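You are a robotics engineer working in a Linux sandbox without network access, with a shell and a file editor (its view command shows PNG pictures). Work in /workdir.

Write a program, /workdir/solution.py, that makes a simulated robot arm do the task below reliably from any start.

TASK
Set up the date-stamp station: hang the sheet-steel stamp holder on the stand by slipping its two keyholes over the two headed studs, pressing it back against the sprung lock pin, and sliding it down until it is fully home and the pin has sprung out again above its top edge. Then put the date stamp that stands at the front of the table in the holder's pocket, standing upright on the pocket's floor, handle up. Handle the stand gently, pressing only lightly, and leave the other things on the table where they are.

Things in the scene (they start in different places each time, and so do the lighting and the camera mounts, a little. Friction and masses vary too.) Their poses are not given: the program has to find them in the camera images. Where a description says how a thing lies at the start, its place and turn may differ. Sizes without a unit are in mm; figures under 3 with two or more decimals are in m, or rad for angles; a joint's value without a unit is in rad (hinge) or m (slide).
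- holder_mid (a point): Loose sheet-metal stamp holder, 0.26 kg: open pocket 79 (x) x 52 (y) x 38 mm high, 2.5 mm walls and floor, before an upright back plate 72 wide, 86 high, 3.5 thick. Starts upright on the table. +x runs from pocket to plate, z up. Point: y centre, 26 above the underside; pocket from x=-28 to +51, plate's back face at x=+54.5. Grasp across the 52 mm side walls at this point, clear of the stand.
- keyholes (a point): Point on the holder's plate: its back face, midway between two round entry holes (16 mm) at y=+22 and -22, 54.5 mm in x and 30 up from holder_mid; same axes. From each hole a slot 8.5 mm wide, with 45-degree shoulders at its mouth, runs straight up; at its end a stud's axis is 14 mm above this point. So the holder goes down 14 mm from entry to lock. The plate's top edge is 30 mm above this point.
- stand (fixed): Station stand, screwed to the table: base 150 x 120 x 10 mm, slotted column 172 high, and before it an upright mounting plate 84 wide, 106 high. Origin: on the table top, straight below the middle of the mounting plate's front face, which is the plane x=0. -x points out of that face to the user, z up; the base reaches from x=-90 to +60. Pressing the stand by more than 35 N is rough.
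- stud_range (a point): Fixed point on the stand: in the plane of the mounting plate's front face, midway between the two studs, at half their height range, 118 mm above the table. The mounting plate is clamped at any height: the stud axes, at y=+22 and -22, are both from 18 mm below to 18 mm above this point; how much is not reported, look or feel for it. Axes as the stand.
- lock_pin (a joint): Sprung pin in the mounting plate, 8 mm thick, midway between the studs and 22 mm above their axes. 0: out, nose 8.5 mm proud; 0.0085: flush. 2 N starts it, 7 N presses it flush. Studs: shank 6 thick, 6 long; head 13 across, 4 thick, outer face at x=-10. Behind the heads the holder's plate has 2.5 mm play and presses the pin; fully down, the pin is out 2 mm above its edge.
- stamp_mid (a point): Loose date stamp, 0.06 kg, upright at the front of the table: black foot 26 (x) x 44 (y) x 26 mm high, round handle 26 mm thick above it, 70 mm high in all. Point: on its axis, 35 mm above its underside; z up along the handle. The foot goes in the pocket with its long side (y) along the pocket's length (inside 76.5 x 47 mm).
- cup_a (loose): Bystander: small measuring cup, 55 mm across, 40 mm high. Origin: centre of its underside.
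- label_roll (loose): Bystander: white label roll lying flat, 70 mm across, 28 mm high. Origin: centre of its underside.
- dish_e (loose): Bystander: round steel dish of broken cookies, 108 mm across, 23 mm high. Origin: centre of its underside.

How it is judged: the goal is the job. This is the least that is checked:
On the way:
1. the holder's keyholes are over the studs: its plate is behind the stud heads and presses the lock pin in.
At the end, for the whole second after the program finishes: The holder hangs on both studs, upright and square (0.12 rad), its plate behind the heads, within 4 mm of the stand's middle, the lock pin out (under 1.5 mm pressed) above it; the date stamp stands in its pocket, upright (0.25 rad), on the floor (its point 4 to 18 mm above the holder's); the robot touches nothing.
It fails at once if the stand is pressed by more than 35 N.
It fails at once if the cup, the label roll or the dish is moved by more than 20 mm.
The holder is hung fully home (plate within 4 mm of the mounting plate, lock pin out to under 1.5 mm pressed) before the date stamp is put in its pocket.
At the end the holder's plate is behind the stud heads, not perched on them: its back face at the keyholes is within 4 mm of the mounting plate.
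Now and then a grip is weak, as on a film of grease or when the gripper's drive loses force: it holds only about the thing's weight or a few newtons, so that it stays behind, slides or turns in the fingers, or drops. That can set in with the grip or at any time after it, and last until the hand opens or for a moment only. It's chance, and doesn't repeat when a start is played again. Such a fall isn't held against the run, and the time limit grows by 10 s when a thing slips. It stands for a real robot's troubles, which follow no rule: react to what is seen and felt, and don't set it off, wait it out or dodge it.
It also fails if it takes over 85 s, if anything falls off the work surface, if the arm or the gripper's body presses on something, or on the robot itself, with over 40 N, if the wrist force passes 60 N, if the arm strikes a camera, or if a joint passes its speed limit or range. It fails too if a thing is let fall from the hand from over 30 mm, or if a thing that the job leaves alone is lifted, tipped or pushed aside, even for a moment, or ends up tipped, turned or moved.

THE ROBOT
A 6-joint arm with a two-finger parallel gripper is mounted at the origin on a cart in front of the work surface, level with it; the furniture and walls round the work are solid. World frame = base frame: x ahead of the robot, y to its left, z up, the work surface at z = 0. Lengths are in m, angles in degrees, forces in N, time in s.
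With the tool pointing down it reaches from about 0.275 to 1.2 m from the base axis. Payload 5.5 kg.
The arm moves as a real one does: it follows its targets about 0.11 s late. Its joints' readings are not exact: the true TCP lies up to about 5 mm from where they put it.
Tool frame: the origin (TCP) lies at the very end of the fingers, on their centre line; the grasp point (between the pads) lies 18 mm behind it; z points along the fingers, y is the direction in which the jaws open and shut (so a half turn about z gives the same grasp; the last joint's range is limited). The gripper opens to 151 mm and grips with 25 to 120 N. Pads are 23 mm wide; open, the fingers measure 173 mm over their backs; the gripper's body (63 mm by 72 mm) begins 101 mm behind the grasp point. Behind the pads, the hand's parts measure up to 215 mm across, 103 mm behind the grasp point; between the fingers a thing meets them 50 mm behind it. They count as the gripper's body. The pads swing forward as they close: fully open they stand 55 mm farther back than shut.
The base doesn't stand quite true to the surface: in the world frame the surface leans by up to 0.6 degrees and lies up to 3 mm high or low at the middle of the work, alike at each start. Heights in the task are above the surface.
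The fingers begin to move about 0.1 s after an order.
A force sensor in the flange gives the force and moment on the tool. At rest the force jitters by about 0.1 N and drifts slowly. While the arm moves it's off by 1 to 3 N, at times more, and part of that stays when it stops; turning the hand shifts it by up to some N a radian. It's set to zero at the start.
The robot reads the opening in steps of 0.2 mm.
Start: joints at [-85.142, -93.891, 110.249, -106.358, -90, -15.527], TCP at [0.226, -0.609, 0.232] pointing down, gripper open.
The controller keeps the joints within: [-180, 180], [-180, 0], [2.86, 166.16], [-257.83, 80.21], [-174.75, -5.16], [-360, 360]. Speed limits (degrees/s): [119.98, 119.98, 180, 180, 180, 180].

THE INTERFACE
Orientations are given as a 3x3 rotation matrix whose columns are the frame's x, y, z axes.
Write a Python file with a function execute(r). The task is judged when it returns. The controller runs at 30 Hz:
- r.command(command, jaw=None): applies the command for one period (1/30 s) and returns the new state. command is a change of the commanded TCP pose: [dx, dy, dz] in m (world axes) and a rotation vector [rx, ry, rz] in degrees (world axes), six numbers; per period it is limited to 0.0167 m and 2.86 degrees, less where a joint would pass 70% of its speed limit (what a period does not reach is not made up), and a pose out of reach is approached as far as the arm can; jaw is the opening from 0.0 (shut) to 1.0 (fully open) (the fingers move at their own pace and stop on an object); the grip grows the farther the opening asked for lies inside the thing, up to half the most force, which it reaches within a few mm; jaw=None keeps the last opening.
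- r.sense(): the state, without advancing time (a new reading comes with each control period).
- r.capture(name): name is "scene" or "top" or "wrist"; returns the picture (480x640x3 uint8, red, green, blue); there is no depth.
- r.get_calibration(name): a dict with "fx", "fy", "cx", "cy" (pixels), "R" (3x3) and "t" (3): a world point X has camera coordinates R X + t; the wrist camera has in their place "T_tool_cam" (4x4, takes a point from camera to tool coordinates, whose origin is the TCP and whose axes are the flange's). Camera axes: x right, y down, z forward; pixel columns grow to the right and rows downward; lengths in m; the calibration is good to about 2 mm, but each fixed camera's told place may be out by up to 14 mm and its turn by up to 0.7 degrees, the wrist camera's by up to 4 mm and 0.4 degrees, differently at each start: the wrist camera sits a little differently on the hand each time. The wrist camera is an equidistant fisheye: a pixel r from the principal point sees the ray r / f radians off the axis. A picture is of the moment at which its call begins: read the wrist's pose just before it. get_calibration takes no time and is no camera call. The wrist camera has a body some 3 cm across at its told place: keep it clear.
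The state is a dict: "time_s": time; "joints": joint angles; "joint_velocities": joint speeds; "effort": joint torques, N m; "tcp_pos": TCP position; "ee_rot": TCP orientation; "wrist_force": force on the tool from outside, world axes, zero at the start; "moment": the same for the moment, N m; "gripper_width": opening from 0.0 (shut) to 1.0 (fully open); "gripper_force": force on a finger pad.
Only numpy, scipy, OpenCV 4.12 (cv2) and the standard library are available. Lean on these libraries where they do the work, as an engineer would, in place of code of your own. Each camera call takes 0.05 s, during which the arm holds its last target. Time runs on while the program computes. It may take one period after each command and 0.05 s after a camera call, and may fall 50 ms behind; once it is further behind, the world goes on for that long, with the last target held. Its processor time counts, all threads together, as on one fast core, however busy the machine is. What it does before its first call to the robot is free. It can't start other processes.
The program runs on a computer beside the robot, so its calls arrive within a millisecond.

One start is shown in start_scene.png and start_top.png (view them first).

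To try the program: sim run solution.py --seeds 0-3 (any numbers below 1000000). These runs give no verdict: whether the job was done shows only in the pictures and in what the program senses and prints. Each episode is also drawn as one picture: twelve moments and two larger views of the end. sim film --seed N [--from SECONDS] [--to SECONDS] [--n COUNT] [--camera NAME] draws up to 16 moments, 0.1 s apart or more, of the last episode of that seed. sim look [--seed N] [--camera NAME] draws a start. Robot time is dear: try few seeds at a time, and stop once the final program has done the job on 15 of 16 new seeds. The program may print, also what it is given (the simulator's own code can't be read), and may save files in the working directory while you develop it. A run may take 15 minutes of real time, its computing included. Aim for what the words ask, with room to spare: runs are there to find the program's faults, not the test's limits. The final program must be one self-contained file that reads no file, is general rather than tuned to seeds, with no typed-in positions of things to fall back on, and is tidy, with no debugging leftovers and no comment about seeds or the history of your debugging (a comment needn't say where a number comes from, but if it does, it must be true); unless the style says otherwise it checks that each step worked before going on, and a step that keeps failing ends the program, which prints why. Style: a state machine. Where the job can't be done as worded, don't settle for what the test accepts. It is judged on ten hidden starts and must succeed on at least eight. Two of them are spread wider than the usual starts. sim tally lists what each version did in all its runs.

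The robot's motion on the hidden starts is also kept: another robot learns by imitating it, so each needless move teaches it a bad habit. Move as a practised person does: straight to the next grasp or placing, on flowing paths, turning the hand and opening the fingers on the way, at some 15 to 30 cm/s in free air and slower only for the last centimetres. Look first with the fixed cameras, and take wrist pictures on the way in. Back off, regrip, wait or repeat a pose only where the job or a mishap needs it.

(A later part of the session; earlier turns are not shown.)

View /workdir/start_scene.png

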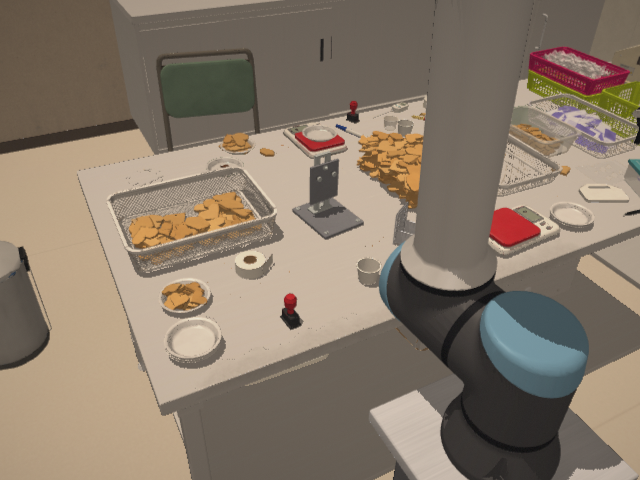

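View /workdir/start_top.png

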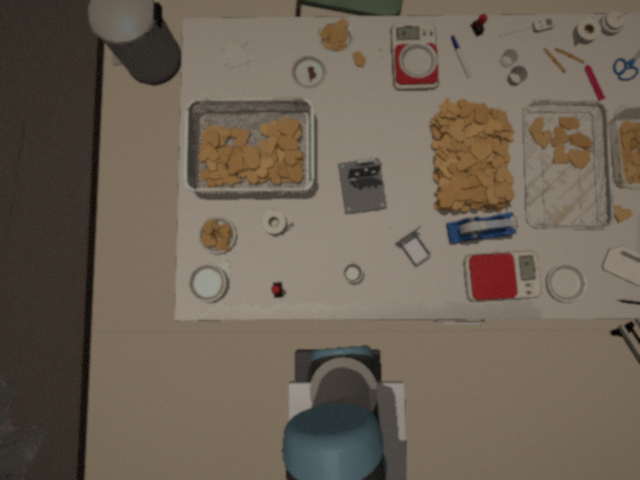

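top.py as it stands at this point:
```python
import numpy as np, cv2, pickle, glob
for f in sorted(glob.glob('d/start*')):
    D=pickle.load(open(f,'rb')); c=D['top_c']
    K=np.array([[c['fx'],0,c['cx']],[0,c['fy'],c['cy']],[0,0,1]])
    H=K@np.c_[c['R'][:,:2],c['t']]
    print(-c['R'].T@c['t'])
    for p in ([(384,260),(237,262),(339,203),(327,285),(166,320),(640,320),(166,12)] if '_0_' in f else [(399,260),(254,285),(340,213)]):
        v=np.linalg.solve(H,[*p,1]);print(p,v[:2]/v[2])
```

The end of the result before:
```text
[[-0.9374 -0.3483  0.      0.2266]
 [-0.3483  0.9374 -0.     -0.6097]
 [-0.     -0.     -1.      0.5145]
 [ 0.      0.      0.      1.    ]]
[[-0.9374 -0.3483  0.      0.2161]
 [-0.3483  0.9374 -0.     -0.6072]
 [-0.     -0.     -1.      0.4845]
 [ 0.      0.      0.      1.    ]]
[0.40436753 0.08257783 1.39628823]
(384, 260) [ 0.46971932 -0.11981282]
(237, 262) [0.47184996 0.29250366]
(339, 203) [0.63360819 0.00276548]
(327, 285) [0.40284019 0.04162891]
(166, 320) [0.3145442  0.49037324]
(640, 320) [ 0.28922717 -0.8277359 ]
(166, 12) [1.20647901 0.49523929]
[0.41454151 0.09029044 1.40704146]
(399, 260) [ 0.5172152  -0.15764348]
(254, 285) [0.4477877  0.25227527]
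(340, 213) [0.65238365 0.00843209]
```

```bash
cd /workdir; cat > top.py <<'E'
import numpy as np, cv2
RES=0.0025
def rectify(img,c,z,xr=(0.25,0.95),yr=(-0.5,0.5)):
    K=np.array([[c['fx'],0,c['cx']],[0,c['fy'],c['cy']],[0,0,1]])
    H=K@np.c_[c['R'][:,:2],c['R'][:,2]*z+c['t']]@np.array([[RES,0,xr[0]],[0,RES,yr[0]],[0,0,1]])
    return cv2.warpPerspective(img,H,(int((xr[1]-xr[0])/RES),int((yr[1]-yr[0])/RES)),flags=cv2.INTER_LINEAR|cv2.WARP_INVERSE_MAP,borderMode=cv2.BORDER_REPLICATE)
def templ(rects,yaw,half):
    n=int(half/RES);g=np.arange(-n,n+1)*RES
    X,Y=np.meshgrid(g,g);c,s=np.cos(yaw),np.sin(yaw)
    u,v=c*X+s*Y,-s*X+c*Y;T=np.zeros(X.shape,np.float32)
    for x0,x1,hy,w in rects:
        T+=w*np.clip(np.minimum(np.minimum(u-x0,x1-u),hy-abs(v))/RES+.5,0,1)
    return cv2.GaussianBlur(T,(0,0),1.0),n
def search(F,rects,half,yaws):
    best=[]
    for y in yaws:
        T,n=templ(rects,y,half)
        m=cv2.matchTemplate(F,T,cv2.TM_CCOEFF_NORMED)
        _,v,_,p=cv2.minMaxLoc(m);best.append((v,0.25+(p[0]+n)*RES,-.5+(p[1]+n)*RES,y))
    return max(best)
def detect(img,c):
    g=rectify(img,c,0.01).astype(np.float32).mean(2)
    st=search(-g,[(-.09,.06,.06,1),(0,.025,.042,.7)],0.11,np.radians(np.arange(-45,46,3)))
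    g=rectify(img,c,0.02).astype(np.float32).mean(2)
    F=cv2.morphologyEx(np.log(g+5),cv2.MORPH_BLACKHAT,np.ones((9,9)))
    ho=search(F,[(-.030,.053,.028,1),(-.024,.048,.022,-1),(.05,.058,.036,1)],0.07,np.radians(np.arange(-60,61,5)))
    im=rectify(img,c,0.058).astype(np.float32)
    red=((im[...,0]>1.8*im[...,1]+10)&(im[...,0]>1.8*im[...,2])).astype(np.uint8)
    n,l,s,ce=cv2.connectedComponentsWithStats(red)
    C=[(0.25+ce[i,0]*RES,-.5+ce[i,1]*RES) for i in range(1,n) if 25<s[i,4]<200]
    return st,ho,min(C)
if __name__=='__main__':
    import pickle
    c=pickle.load(open('d/start_0_871.pkl','rb'))['top_c']
    for i in range(1,10):
        print(i+1,*[np.round(v,3) for v in detect(cv2.imread('pics/look_%d.png'%i)[...,::-1].copy(),c)])
E
time python3 top.py
```

```text
2 [ 0.748  0.648  0.    -0.209] [ 0.843  0.452 -0.092 -0.175] [0.423 0.221]
3 [ 0.943  0.655 -0.013  0.052] [ 0.909  0.382 -0.165 -0.087] [0.357 0.263]
4 [ 0.895  0.655 -0.102 -0.209] [ 0.818  0.425 -0.068 -0.087] [0.352 0.229]
5 [ 0.926  0.638 -0.068 -0.105] [ 0.897  0.378  0.265 -0.175] [ 0.466 -0.093]
6 [ 0.874  0.582  0.027 -0.105] [0.917 0.408 0.2   0.   ] [ 0.432 -0.198]
7 [ 0.939  0.688 -0.008 -0.157] [ 0.951  0.395 -0.095  0.436] [0.362 0.241]
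8 [ 0.943  0.658 -0.04   0.157] [0.939 0.392 0.185 0.087] [ 0.462 -0.062]
9 [ 0.889  0.648 -0.042  0.105] [0.901 0.35  0.213 0.524] [ 0.403 -0.244]
10 [ 0.964  0.57  -0.068 -0.157] [ 0.821  0.365 -0.21   0.524] [0.381 0.16 ]

real	0m2.254s
user	0m2.256s
sys	0m0.404s
```

```bash
cd /workdir; (sed '/^if __name__/,$d' top.py; cat <<'E'
import pickle,os
from scipy.spatial.transform import Rotation as Rot
def RM(yaw,tilt): return (Rot.from_euler('z',yaw)*Rot.from_euler('y',-tilt)).as_matrix()@np.diag([1,-1,-1.])
def execute(r):
    s=r.sense(); D={'fr':[],'log':[]}
    for n in ['scene','top','wrist']: D[n+'_c']=r.get_calibration(n)
    D['top']=r.capture('top');D['scene']=r.capture('scene')
    st,ho,sp=detect(D['top'],D['top_c']); D['det']=(st,ho,sp); print(st,ho,sp)
    q=np.r_[s['tcp_pos'],np.arctan2(s['ee_rot'][1,0],s['ee_rot'][0,0]),0]
    def snap(tag):
        s=r.sense(); D['fr'].append((tag,s,r.capture('wrist')))
    def go(g,T,jaw=None,tag='',mid=()):
        nonlocal q
        q0=q.copy();n=int(T*30)
        for i in range(1,n+1):
            u=i/n;p=q0+(np.array(g)-q0)*(10*u**3-15*u**4+6*u**5)
            s=r.command(np.r_[p[:3]-q[:3],Rot.from_matrix(RM(*p[3:])@RM(*q[3:]).T).as_rotvec(degrees=True)],jaw);q=p
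            D['log'].append((q.copy(),s))
            if i in [int(m*n) for m in mid]: snap(tag+'m')
        for i in range(8): D['log'].append((q.copy(),r.command(np.zeros(6))))
        snap(tag)
    t=np.radians(18)
    def at(o,x,z): return [o[1]+x*np.cos(o[3]),o[2]+x*np.sin(o[3]),z,o[3],t]
    go(at(ho,-.02,.15),3.5,0.6,'h1',(.6,.75))
    go(at(ho,0,.10),.8,0.6,'h2')
    go(at(st,-.17,.11),2,0.345,'s1',(.6,))
    go(at(st,-.13,.09),.8,None,'s2')
    go(at(st,-.09,.08),.8,None,'s3')
    go(at(st,-.17,.16),1,0.4,'s4')
    go([sp[0],sp[1],.15,0,0],2,0.4,'p1')
    go([sp[0],sp[1],.10,0,0],.8,0.4,'p2')
    pickle.dump(D,open('d/ex_%d_%d.pkl'%(ho[1]*1000,ho[2]*1000),'wb'))
E
) > ex.py; sim run ex.py --seeds 2,6,9; ls d
```

```text
seed 2: ran (15.86 s, 0.07 s of it while the program computed)
  peaks (forces smoothed over 0.04 s; joint_speed as a share of its limit): {'wrist_N': 3.41, 'joint_speed': 0.25}
  printed:
    (0.7447295784950256, 0.6825, -0.007500000000000007, np.float64(-0.2617993877991494)) (0.8462532162666321, 0.48250000000000004, -0.09999999999999998, np.float64(-0.17453292519943295)) (np.float64(0.45243055555555556), np.float64(0.22319444444444447))
seed 6: ran (15.78 s)
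  peaks (forces smoothed over 0.04 s; joint_speed as a share of its limit): {'wrist_N': 4.83, 'joint_speed': 0.59}
  printed:
    (0.8839723467826843, 0.6025, 0.012499999999999956, np.float64(-0.05235987755982989)) (0.8889560103416443, 0.4175, 0.18000000000000005, np.float64(0.08726646259971647)) (np.float64(0.46006250000000004), np.float64(-0.22612500000000002))
seed 9: ran (15.78 s)
  peaks (forces smoothed over 0.04 s; joint_speed as a share of its limit): {'wrist_N': 4.74, 'joint_speed': 0.6}
  printed:
    (0.8854302167892456, 0.6950000000000001, -0.02999999999999997, np.float64(0.10471975511965978)) (0.8603617548942566, 0.385, 0.22499999999999998, np.float64(0.6108652381980153)) (np.float64(0.4482421875), np.float64(-0.2392578125))
seed 2 drawn, picture: /workdir/pics/film_5_2.png
seed 6 drawn, picture: /workdir/pics/film_5_6.png
seed 9 drawn, picture: /workdir/pics/film_5_9.png
3 run
ex_385_224.pkl
ex_417_180.pkl
ex_482_-99.pkl
start_0_871.pkl
start_1_870.pkl
```

```bash
cd /workdir; python3 -c "
import cv2,pickle,glob,numpy as np
for k,f in enumerate(sorted(glob.glob('d/ex*'))):
    D=pickle.load(open(f,'rb')); L=[x[2][...,::-1] for x in D['fr']]
    L=L[:8]+L[-1:]
    cv2.imwrite('a%d.png'%k,np.vstack([np.hstack(L[i:i+3]) for i in (0,3,6)]))
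    print([x[0] for x in D['fr']])
"
```

View /workdir/a0.png

View /workdir/a2.png

View /workdir/pics/film_5_9.png

```text
['h1m', 'h1m', 'h1', 'h2', 's1m', 's1', 's2', 's3', 's4', 'p1', 'p2']
['h1m', 'h1m', 'h1', 'h2', 's1m', 's1', 's2', 's3', 's4', 'p1', 'p2']
['h1m', 'h1m', 'h1', 'h2', 's1m', 's1', 's2', 's3', 's4', 'p1', 'p2']
```

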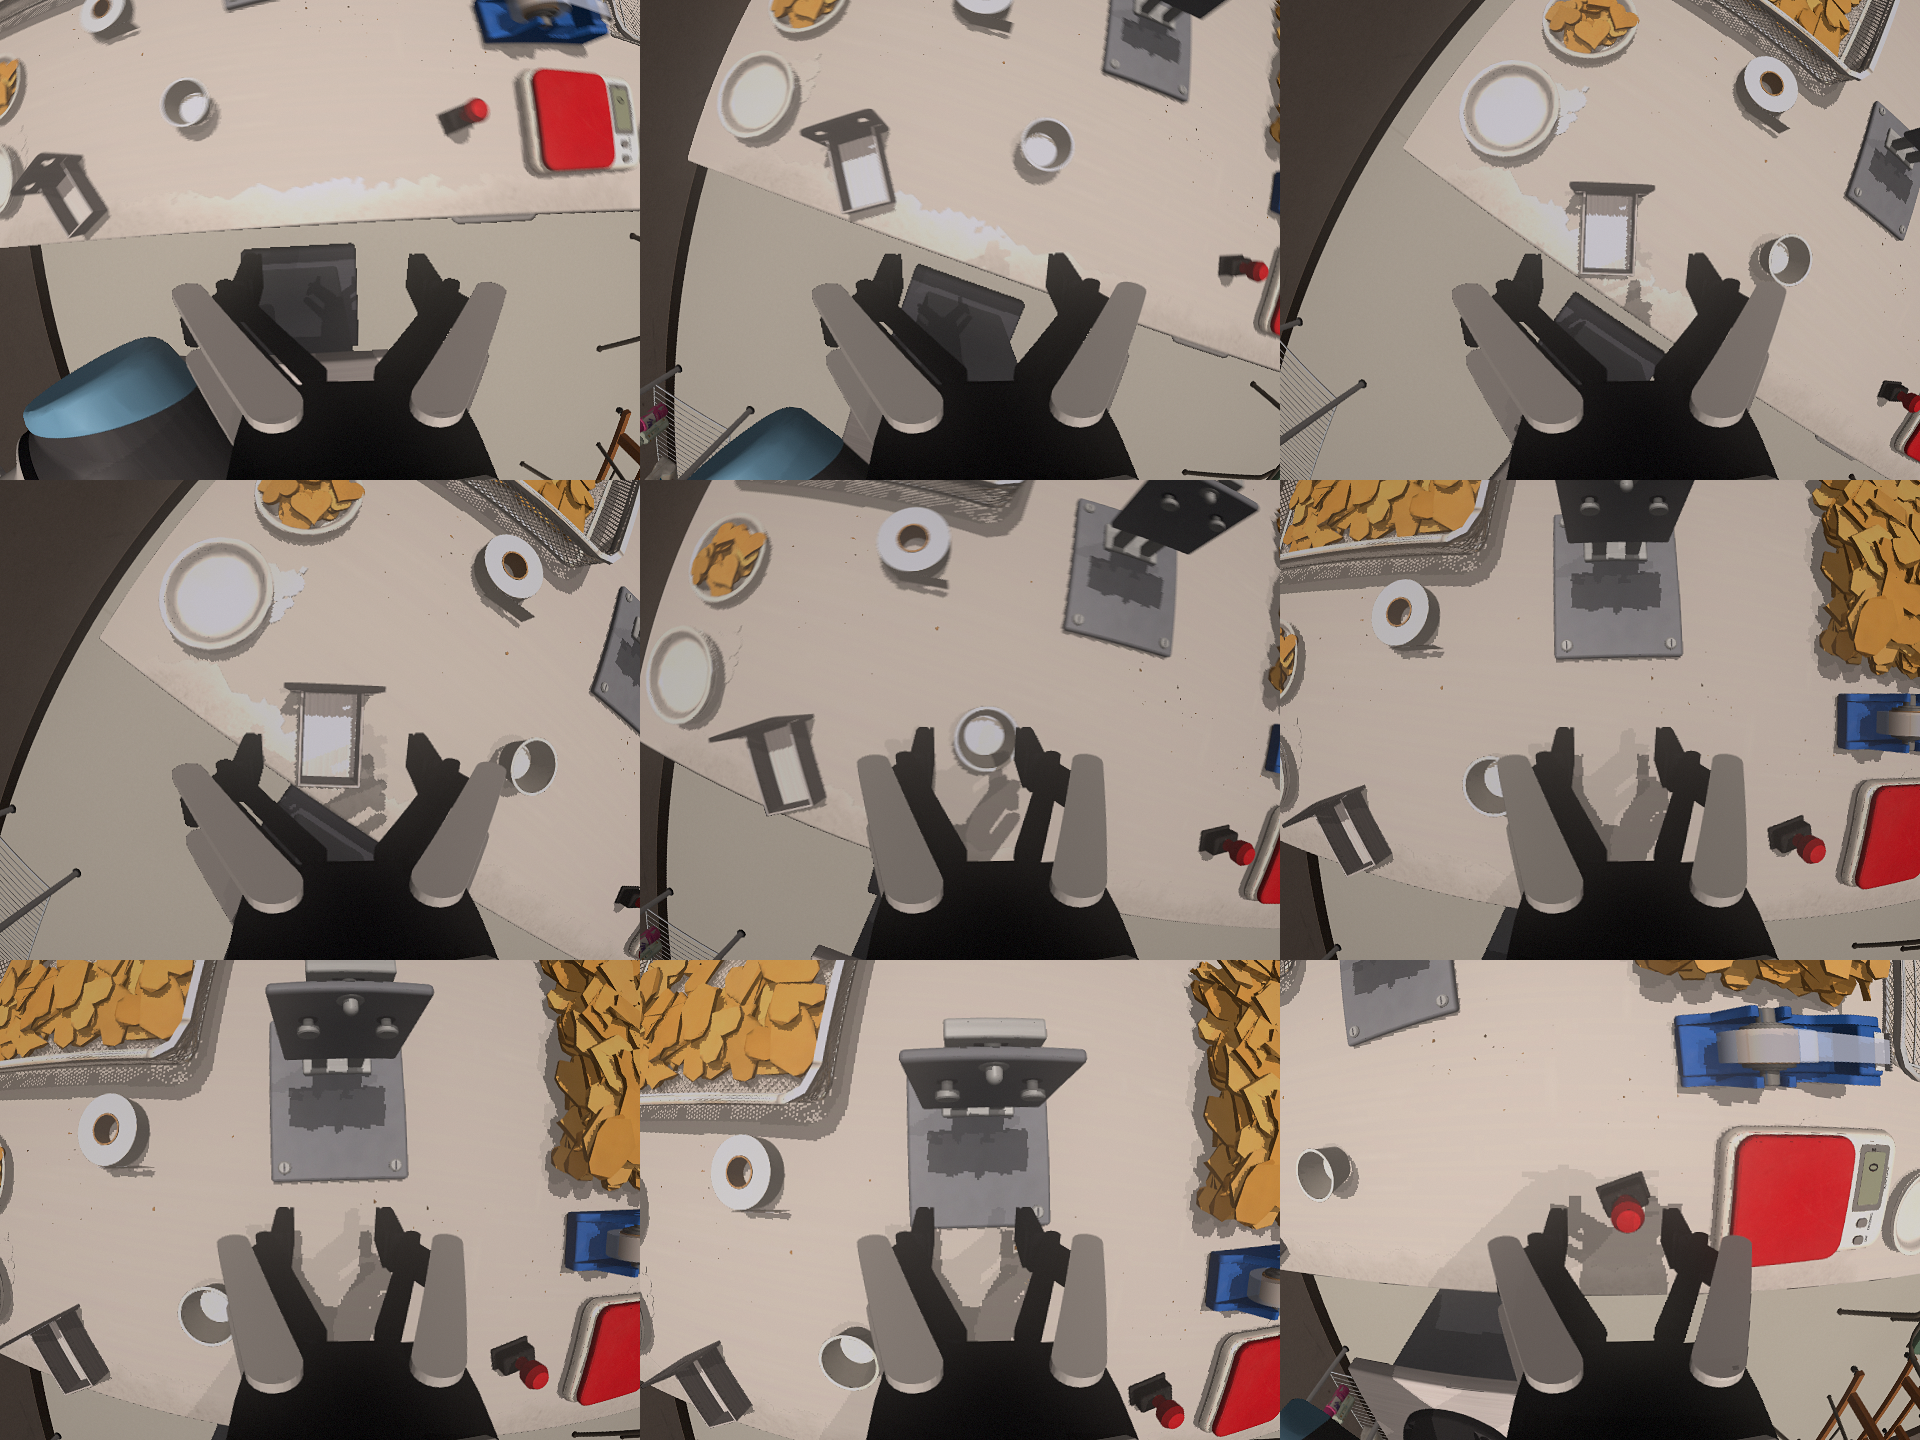

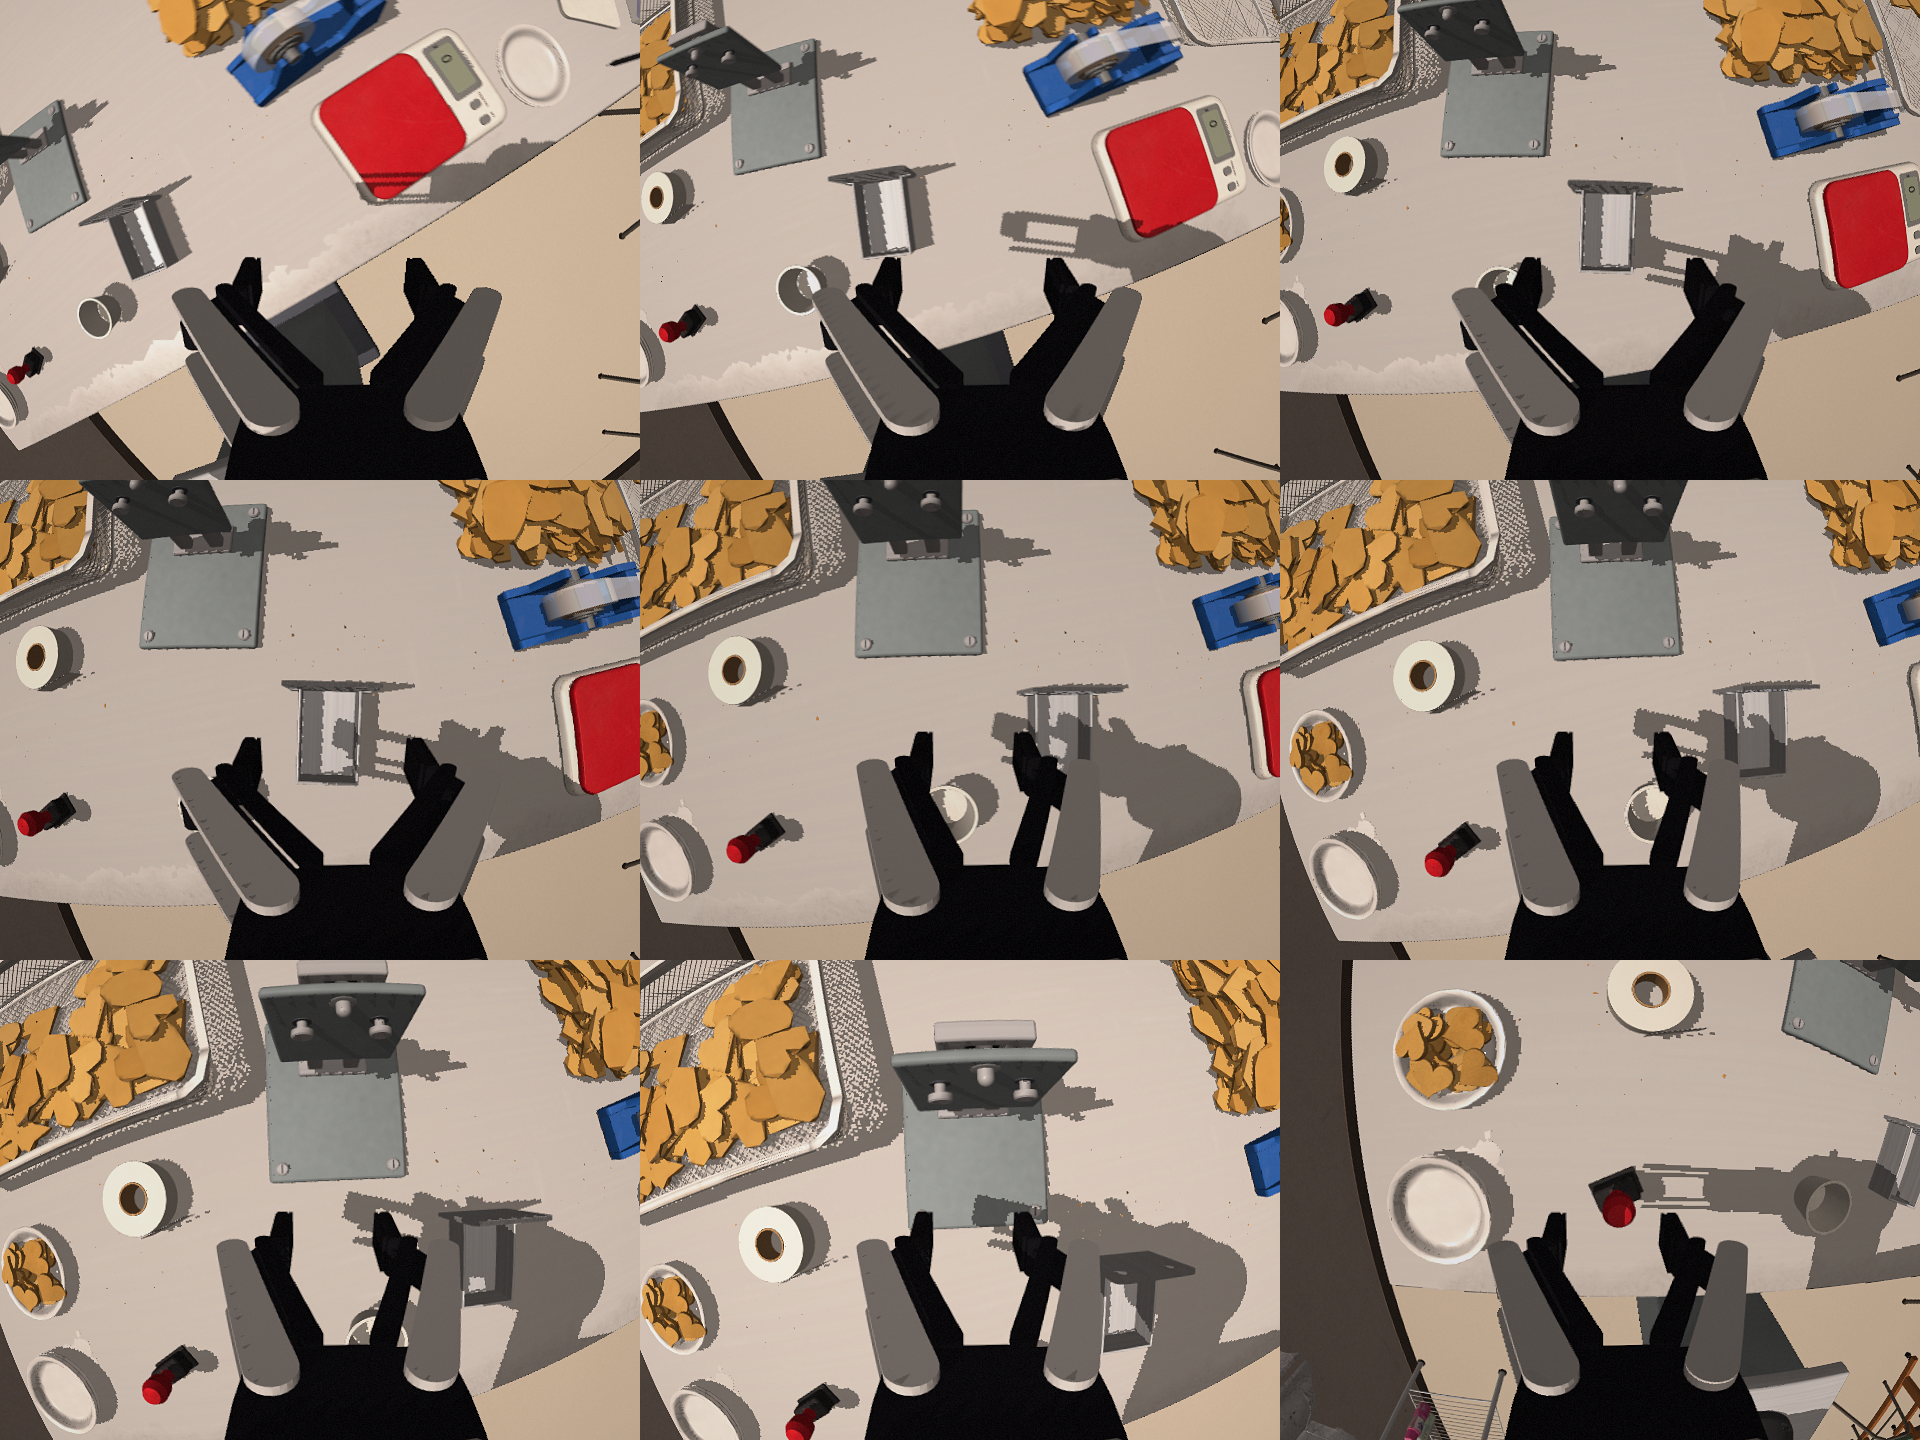

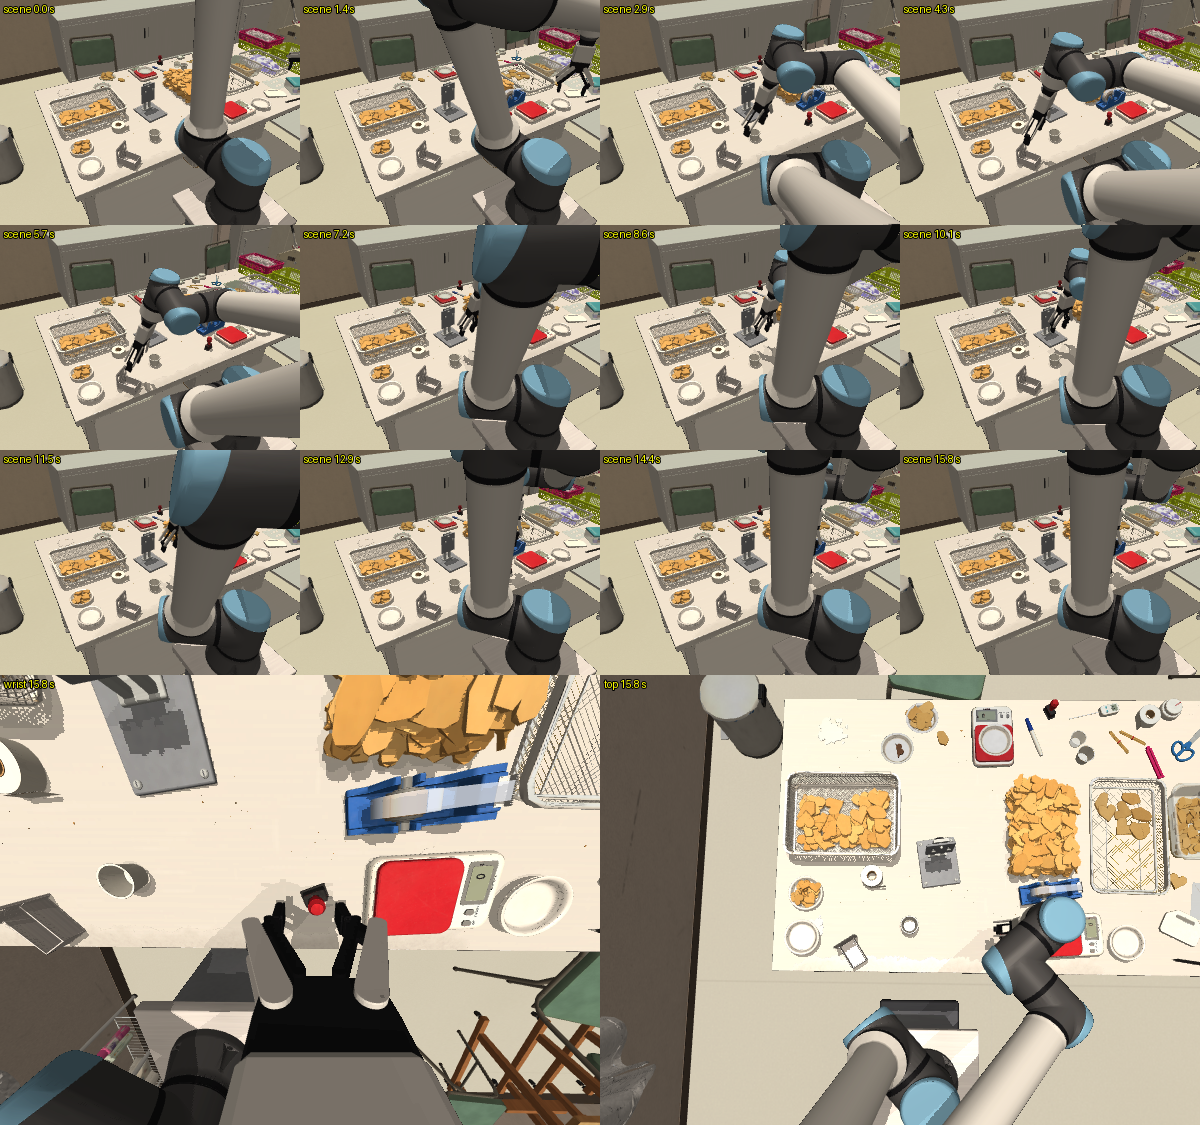

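```bash
cd /workdir; python3 -c "
import cv2,pickle,glob,numpy as np
R=[]
for k,f in enumerate(sorted(glob.glob('d/ex*'))):
    D=pickle.load(open(f,'rb')); L=[x[2][...,::-1] for x in D['fr']]
    z=lambda a:cv2.resize(a,(660,540),interpolation=cv2.INTER_CUBIC)
    R.append(np.hstack([z(L[6][0:180,235:455]),z(L[7][40:220,235:455]),z(L[3][185:320,250:415])]))
    print([ (np.round(x[1]['joints']).tolist()) for x in D['fr'][:4]])
cv2.imwrite('a.png',np.vstack(R))
for q,s in D['log'][56:130:2]: print(round(s['time_s'],3),(q[:3]*1e3).round(1),(s['tcp_pos']*1e3-q[:3]*1e3).round(2),s['wrist_force'].round(1),s['gripper_width'])
print([round(s['gripper_width'],3) for q,s in D['log'][:40]])
"
```

View /workdir/a.png

```text
[[-63.0, -146.0, 142.0, -93.0, -80.0, -59.0], [-30.0, -145.0, 146.0, -101.0, -78.0, -49.0], [-7.0, -134.0, 146.0, -116.0, -78.0, -41.0], [-4.0, -127.0, 150.0, -126.0, -79.0, -38.0]]
[[-57.0, -141.0, 142.0, -101.0, -84.0, -34.0], [-23.0, -140.0, 146.0, -111.0, -85.0, -17.0], [-1.0, -130.0, 146.0, -124.0, -88.0, -6.0], [-1.0, -123.0, 149.0, -134.0, -88.0, -6.0]]
[[-65.0, -121.0, 137.0, -115.0, -84.0, -32.0], [-52.0, -125.0, 142.0, -119.0, -82.0, -32.0], [-42.0, -125.0, 144.0, -124.0, -80.0, -31.0], [-40.0, -118.0, 147.0, -134.0, -81.0, -29.0]]
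2.075 [ 363.5 -311.9  184.4] [-12.6  -27.87   4.57] [ 0.8  0.9 -0.9] 0.599396551724138
2.142 [ 371.8 -294.   181.6] [-12.47 -27.59   4.51] [-0.2  1.   0.5] 0.599396551724138
2.208 [ 379.9 -276.4  178.8] [-12.26 -27.15   4.43] [ 0.1  2.7 -0.3] 0.599396551724138
2.275 [ 387.8 -259.3  176. ] [-11.99 -26.55   4.32] [0.9 1.  0.3] 0.599396551724138
2.392 [ 395.4 -242.7  173.4] [ -8.85 -19.17   3.05] [-1.5  0.   0.3] 0.599396551724138
2.458 [ 402.8 -226.7  170.8] [-10.46 -23.12   3.79] [-1.1 -0.5  0.1] 0.599396551724138
2.525 [ 409.8 -211.5  168.4] [-10.58 -23.55   3.85] [-0.4  0.7  1. ] 0.599396551724138
2.592 [ 416.5 -197.   166.1] [-10.23 -22.71   3.66] [0.  2.  0.7] 0.599396551724138
2.658 [ 422.8 -183.4  163.9] [ -9.71 -21.5    3.44] [-1.2  2.1 -0.6] 0.599396551724138
2.725 [ 428.6 -170.7  161.9] [ -9.08 -20.15   3.26] [ 0.8  2.9 -0.9] 0.599396551724138
2.792 [ 434. -159.  160.] [ -8.44 -18.69   3.01] [-0.2  1.9 -1.6] 0.599396551724138
2.908 [ 438.9 -148.3  158.3] [ -4.73 -10.14   1.48] [-0.5  4.5 -1. ] 0.599396551724138
2.975 [ 443.4 -138.7  156.7] [ -6.05 -13.11   2.05] [-0.4  0.3  0.9] 0.599396551724138
3.042 [ 447.3 -130.1  155.4] [ -6.04 -13.35   2.17] [0.1 1.  1. ] 0.599396551724138
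3.108 [ 450.8 -122.6  154.2] [ -5.53 -12.19   1.96] [-0.1  2.3  0.4] 0.599396551724138
3.175 [ 453.7 -116.2  153.1] [ -4.86 -10.63   1.68] [-0.1  1.5  0.5] 0.599396551724138
3.242 [ 456.2 -110.8  152.3] [-4.15 -9.03  1.42] [-0.1  1.3  0. ] 0.599396551724138
3.308 [ 458.3 -106.4  151.6] [-3.45 -7.45  1.16] [-0.1  1.2  0.7] 0.599396551724138
3.375 [ 459.9 -102.9  151. ] [-2.78 -5.96  0.92] [-0.6  1.9  1. ] 0.599396551724138
3.442 [ 461.  -100.3  150.6] [-2.15 -4.57  0.71] [-0.6  2.3  0.7] 0.599396551724138
3.508 [461.9 -98.5 150.3] [-1.57 -3.32  0.51] [-0.1  2.1  0.8] 0.599396551724138
3.575 [462.4 -97.4 150.1] [-1.07 -2.23  0.33] [-0.1  2.3  0.7] 0.599396551724138
3.642 [462.7 -96.8 150. ] [-0.65 -1.32  0.19] [-0.5  1.7  0.8] 0.599396551724138
3.708 [462.8 -96.6 150. ] [-0.33 -0.64  0.08] [-0.6  2.   0.5] 0.599396551724138
3.775 [462.8 -96.5 150. ] [-0.13 -0.21  0.03] [-0.8  2.1  0.6] 0.599396551724138
3.842 [462.8 -96.5 150. ] [-0.04 -0.04 -0.  ] [-0.8  2.1  0.7] 0.599396551724138
3.908 [462.8 -96.5 150. ] [-0.01 -0.   -0.  ] [-0.6  1.8  0.7] 0.599396551724138
3.975 [462.8 -96.5 150. ] [-0.01  0.    0.  ] [-0.7  1.9  0.8] 0.599396551724138
4.042 [462.8 -96.5 150. ] [-0.  0.  0.] [-0.7  1.9  0.8] 0.599396551724138
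4.158 [462.9 -96.5 149.7] [-0.1   0.02  0.25] [-0.9  2.   0.9] 0.599396551724138
4.225 [463.5 -96.7 148.2] [-0.6   0.09  1.61] [-0.7  2.1  1. ] 0.599396551724138
4.292 [464.8 -96.9 144.8] [-1.49  0.19  4.07] [-0.5  2.2  1. ] 0.599396551724138
4.358 [466.9 -97.3 139.5] [-2.51  0.34  6.96] [-1.2  1.9  1.3] 0.599396551724138
4.425 [469.6 -97.7 132.7] [-3.46  0.48  9.52] [-1.5  2.1  1.2] 0.599396551724138
4.492 [472.7 -98.3 125. ] [-4.13  0.58 11.22] [-1.5  2.9  1.6] 0.599396551724138
4.558 [475.7 -98.8 117.3] [-4.38  0.64 11.74] [-0.   2.4  0.5] 0.599396551724138
4.625 [478.4 -99.3 110.5] [-4.19  0.65 10.99] [-0.7  1.4  1. ] 0.599396551724138
[0.999, 0.999, 0.999, 0.982, 0.958, 0.934, 0.906, 0.875, 0.841, 0.806, 0.768, 0.727, 0.684, 0.64, 0.605, 0.601, 0.599, 0.599, 0.599, 0.599, 0.599, 0.599, 0.599, 0.599, 0.599, 0.599, 0.599, 0.599, 0.599, 0.599, 0.599, 0.599, 0.599, 0.599, 0.599, 0.599, 0.599, 0.599, 0.599, 0.599]
```

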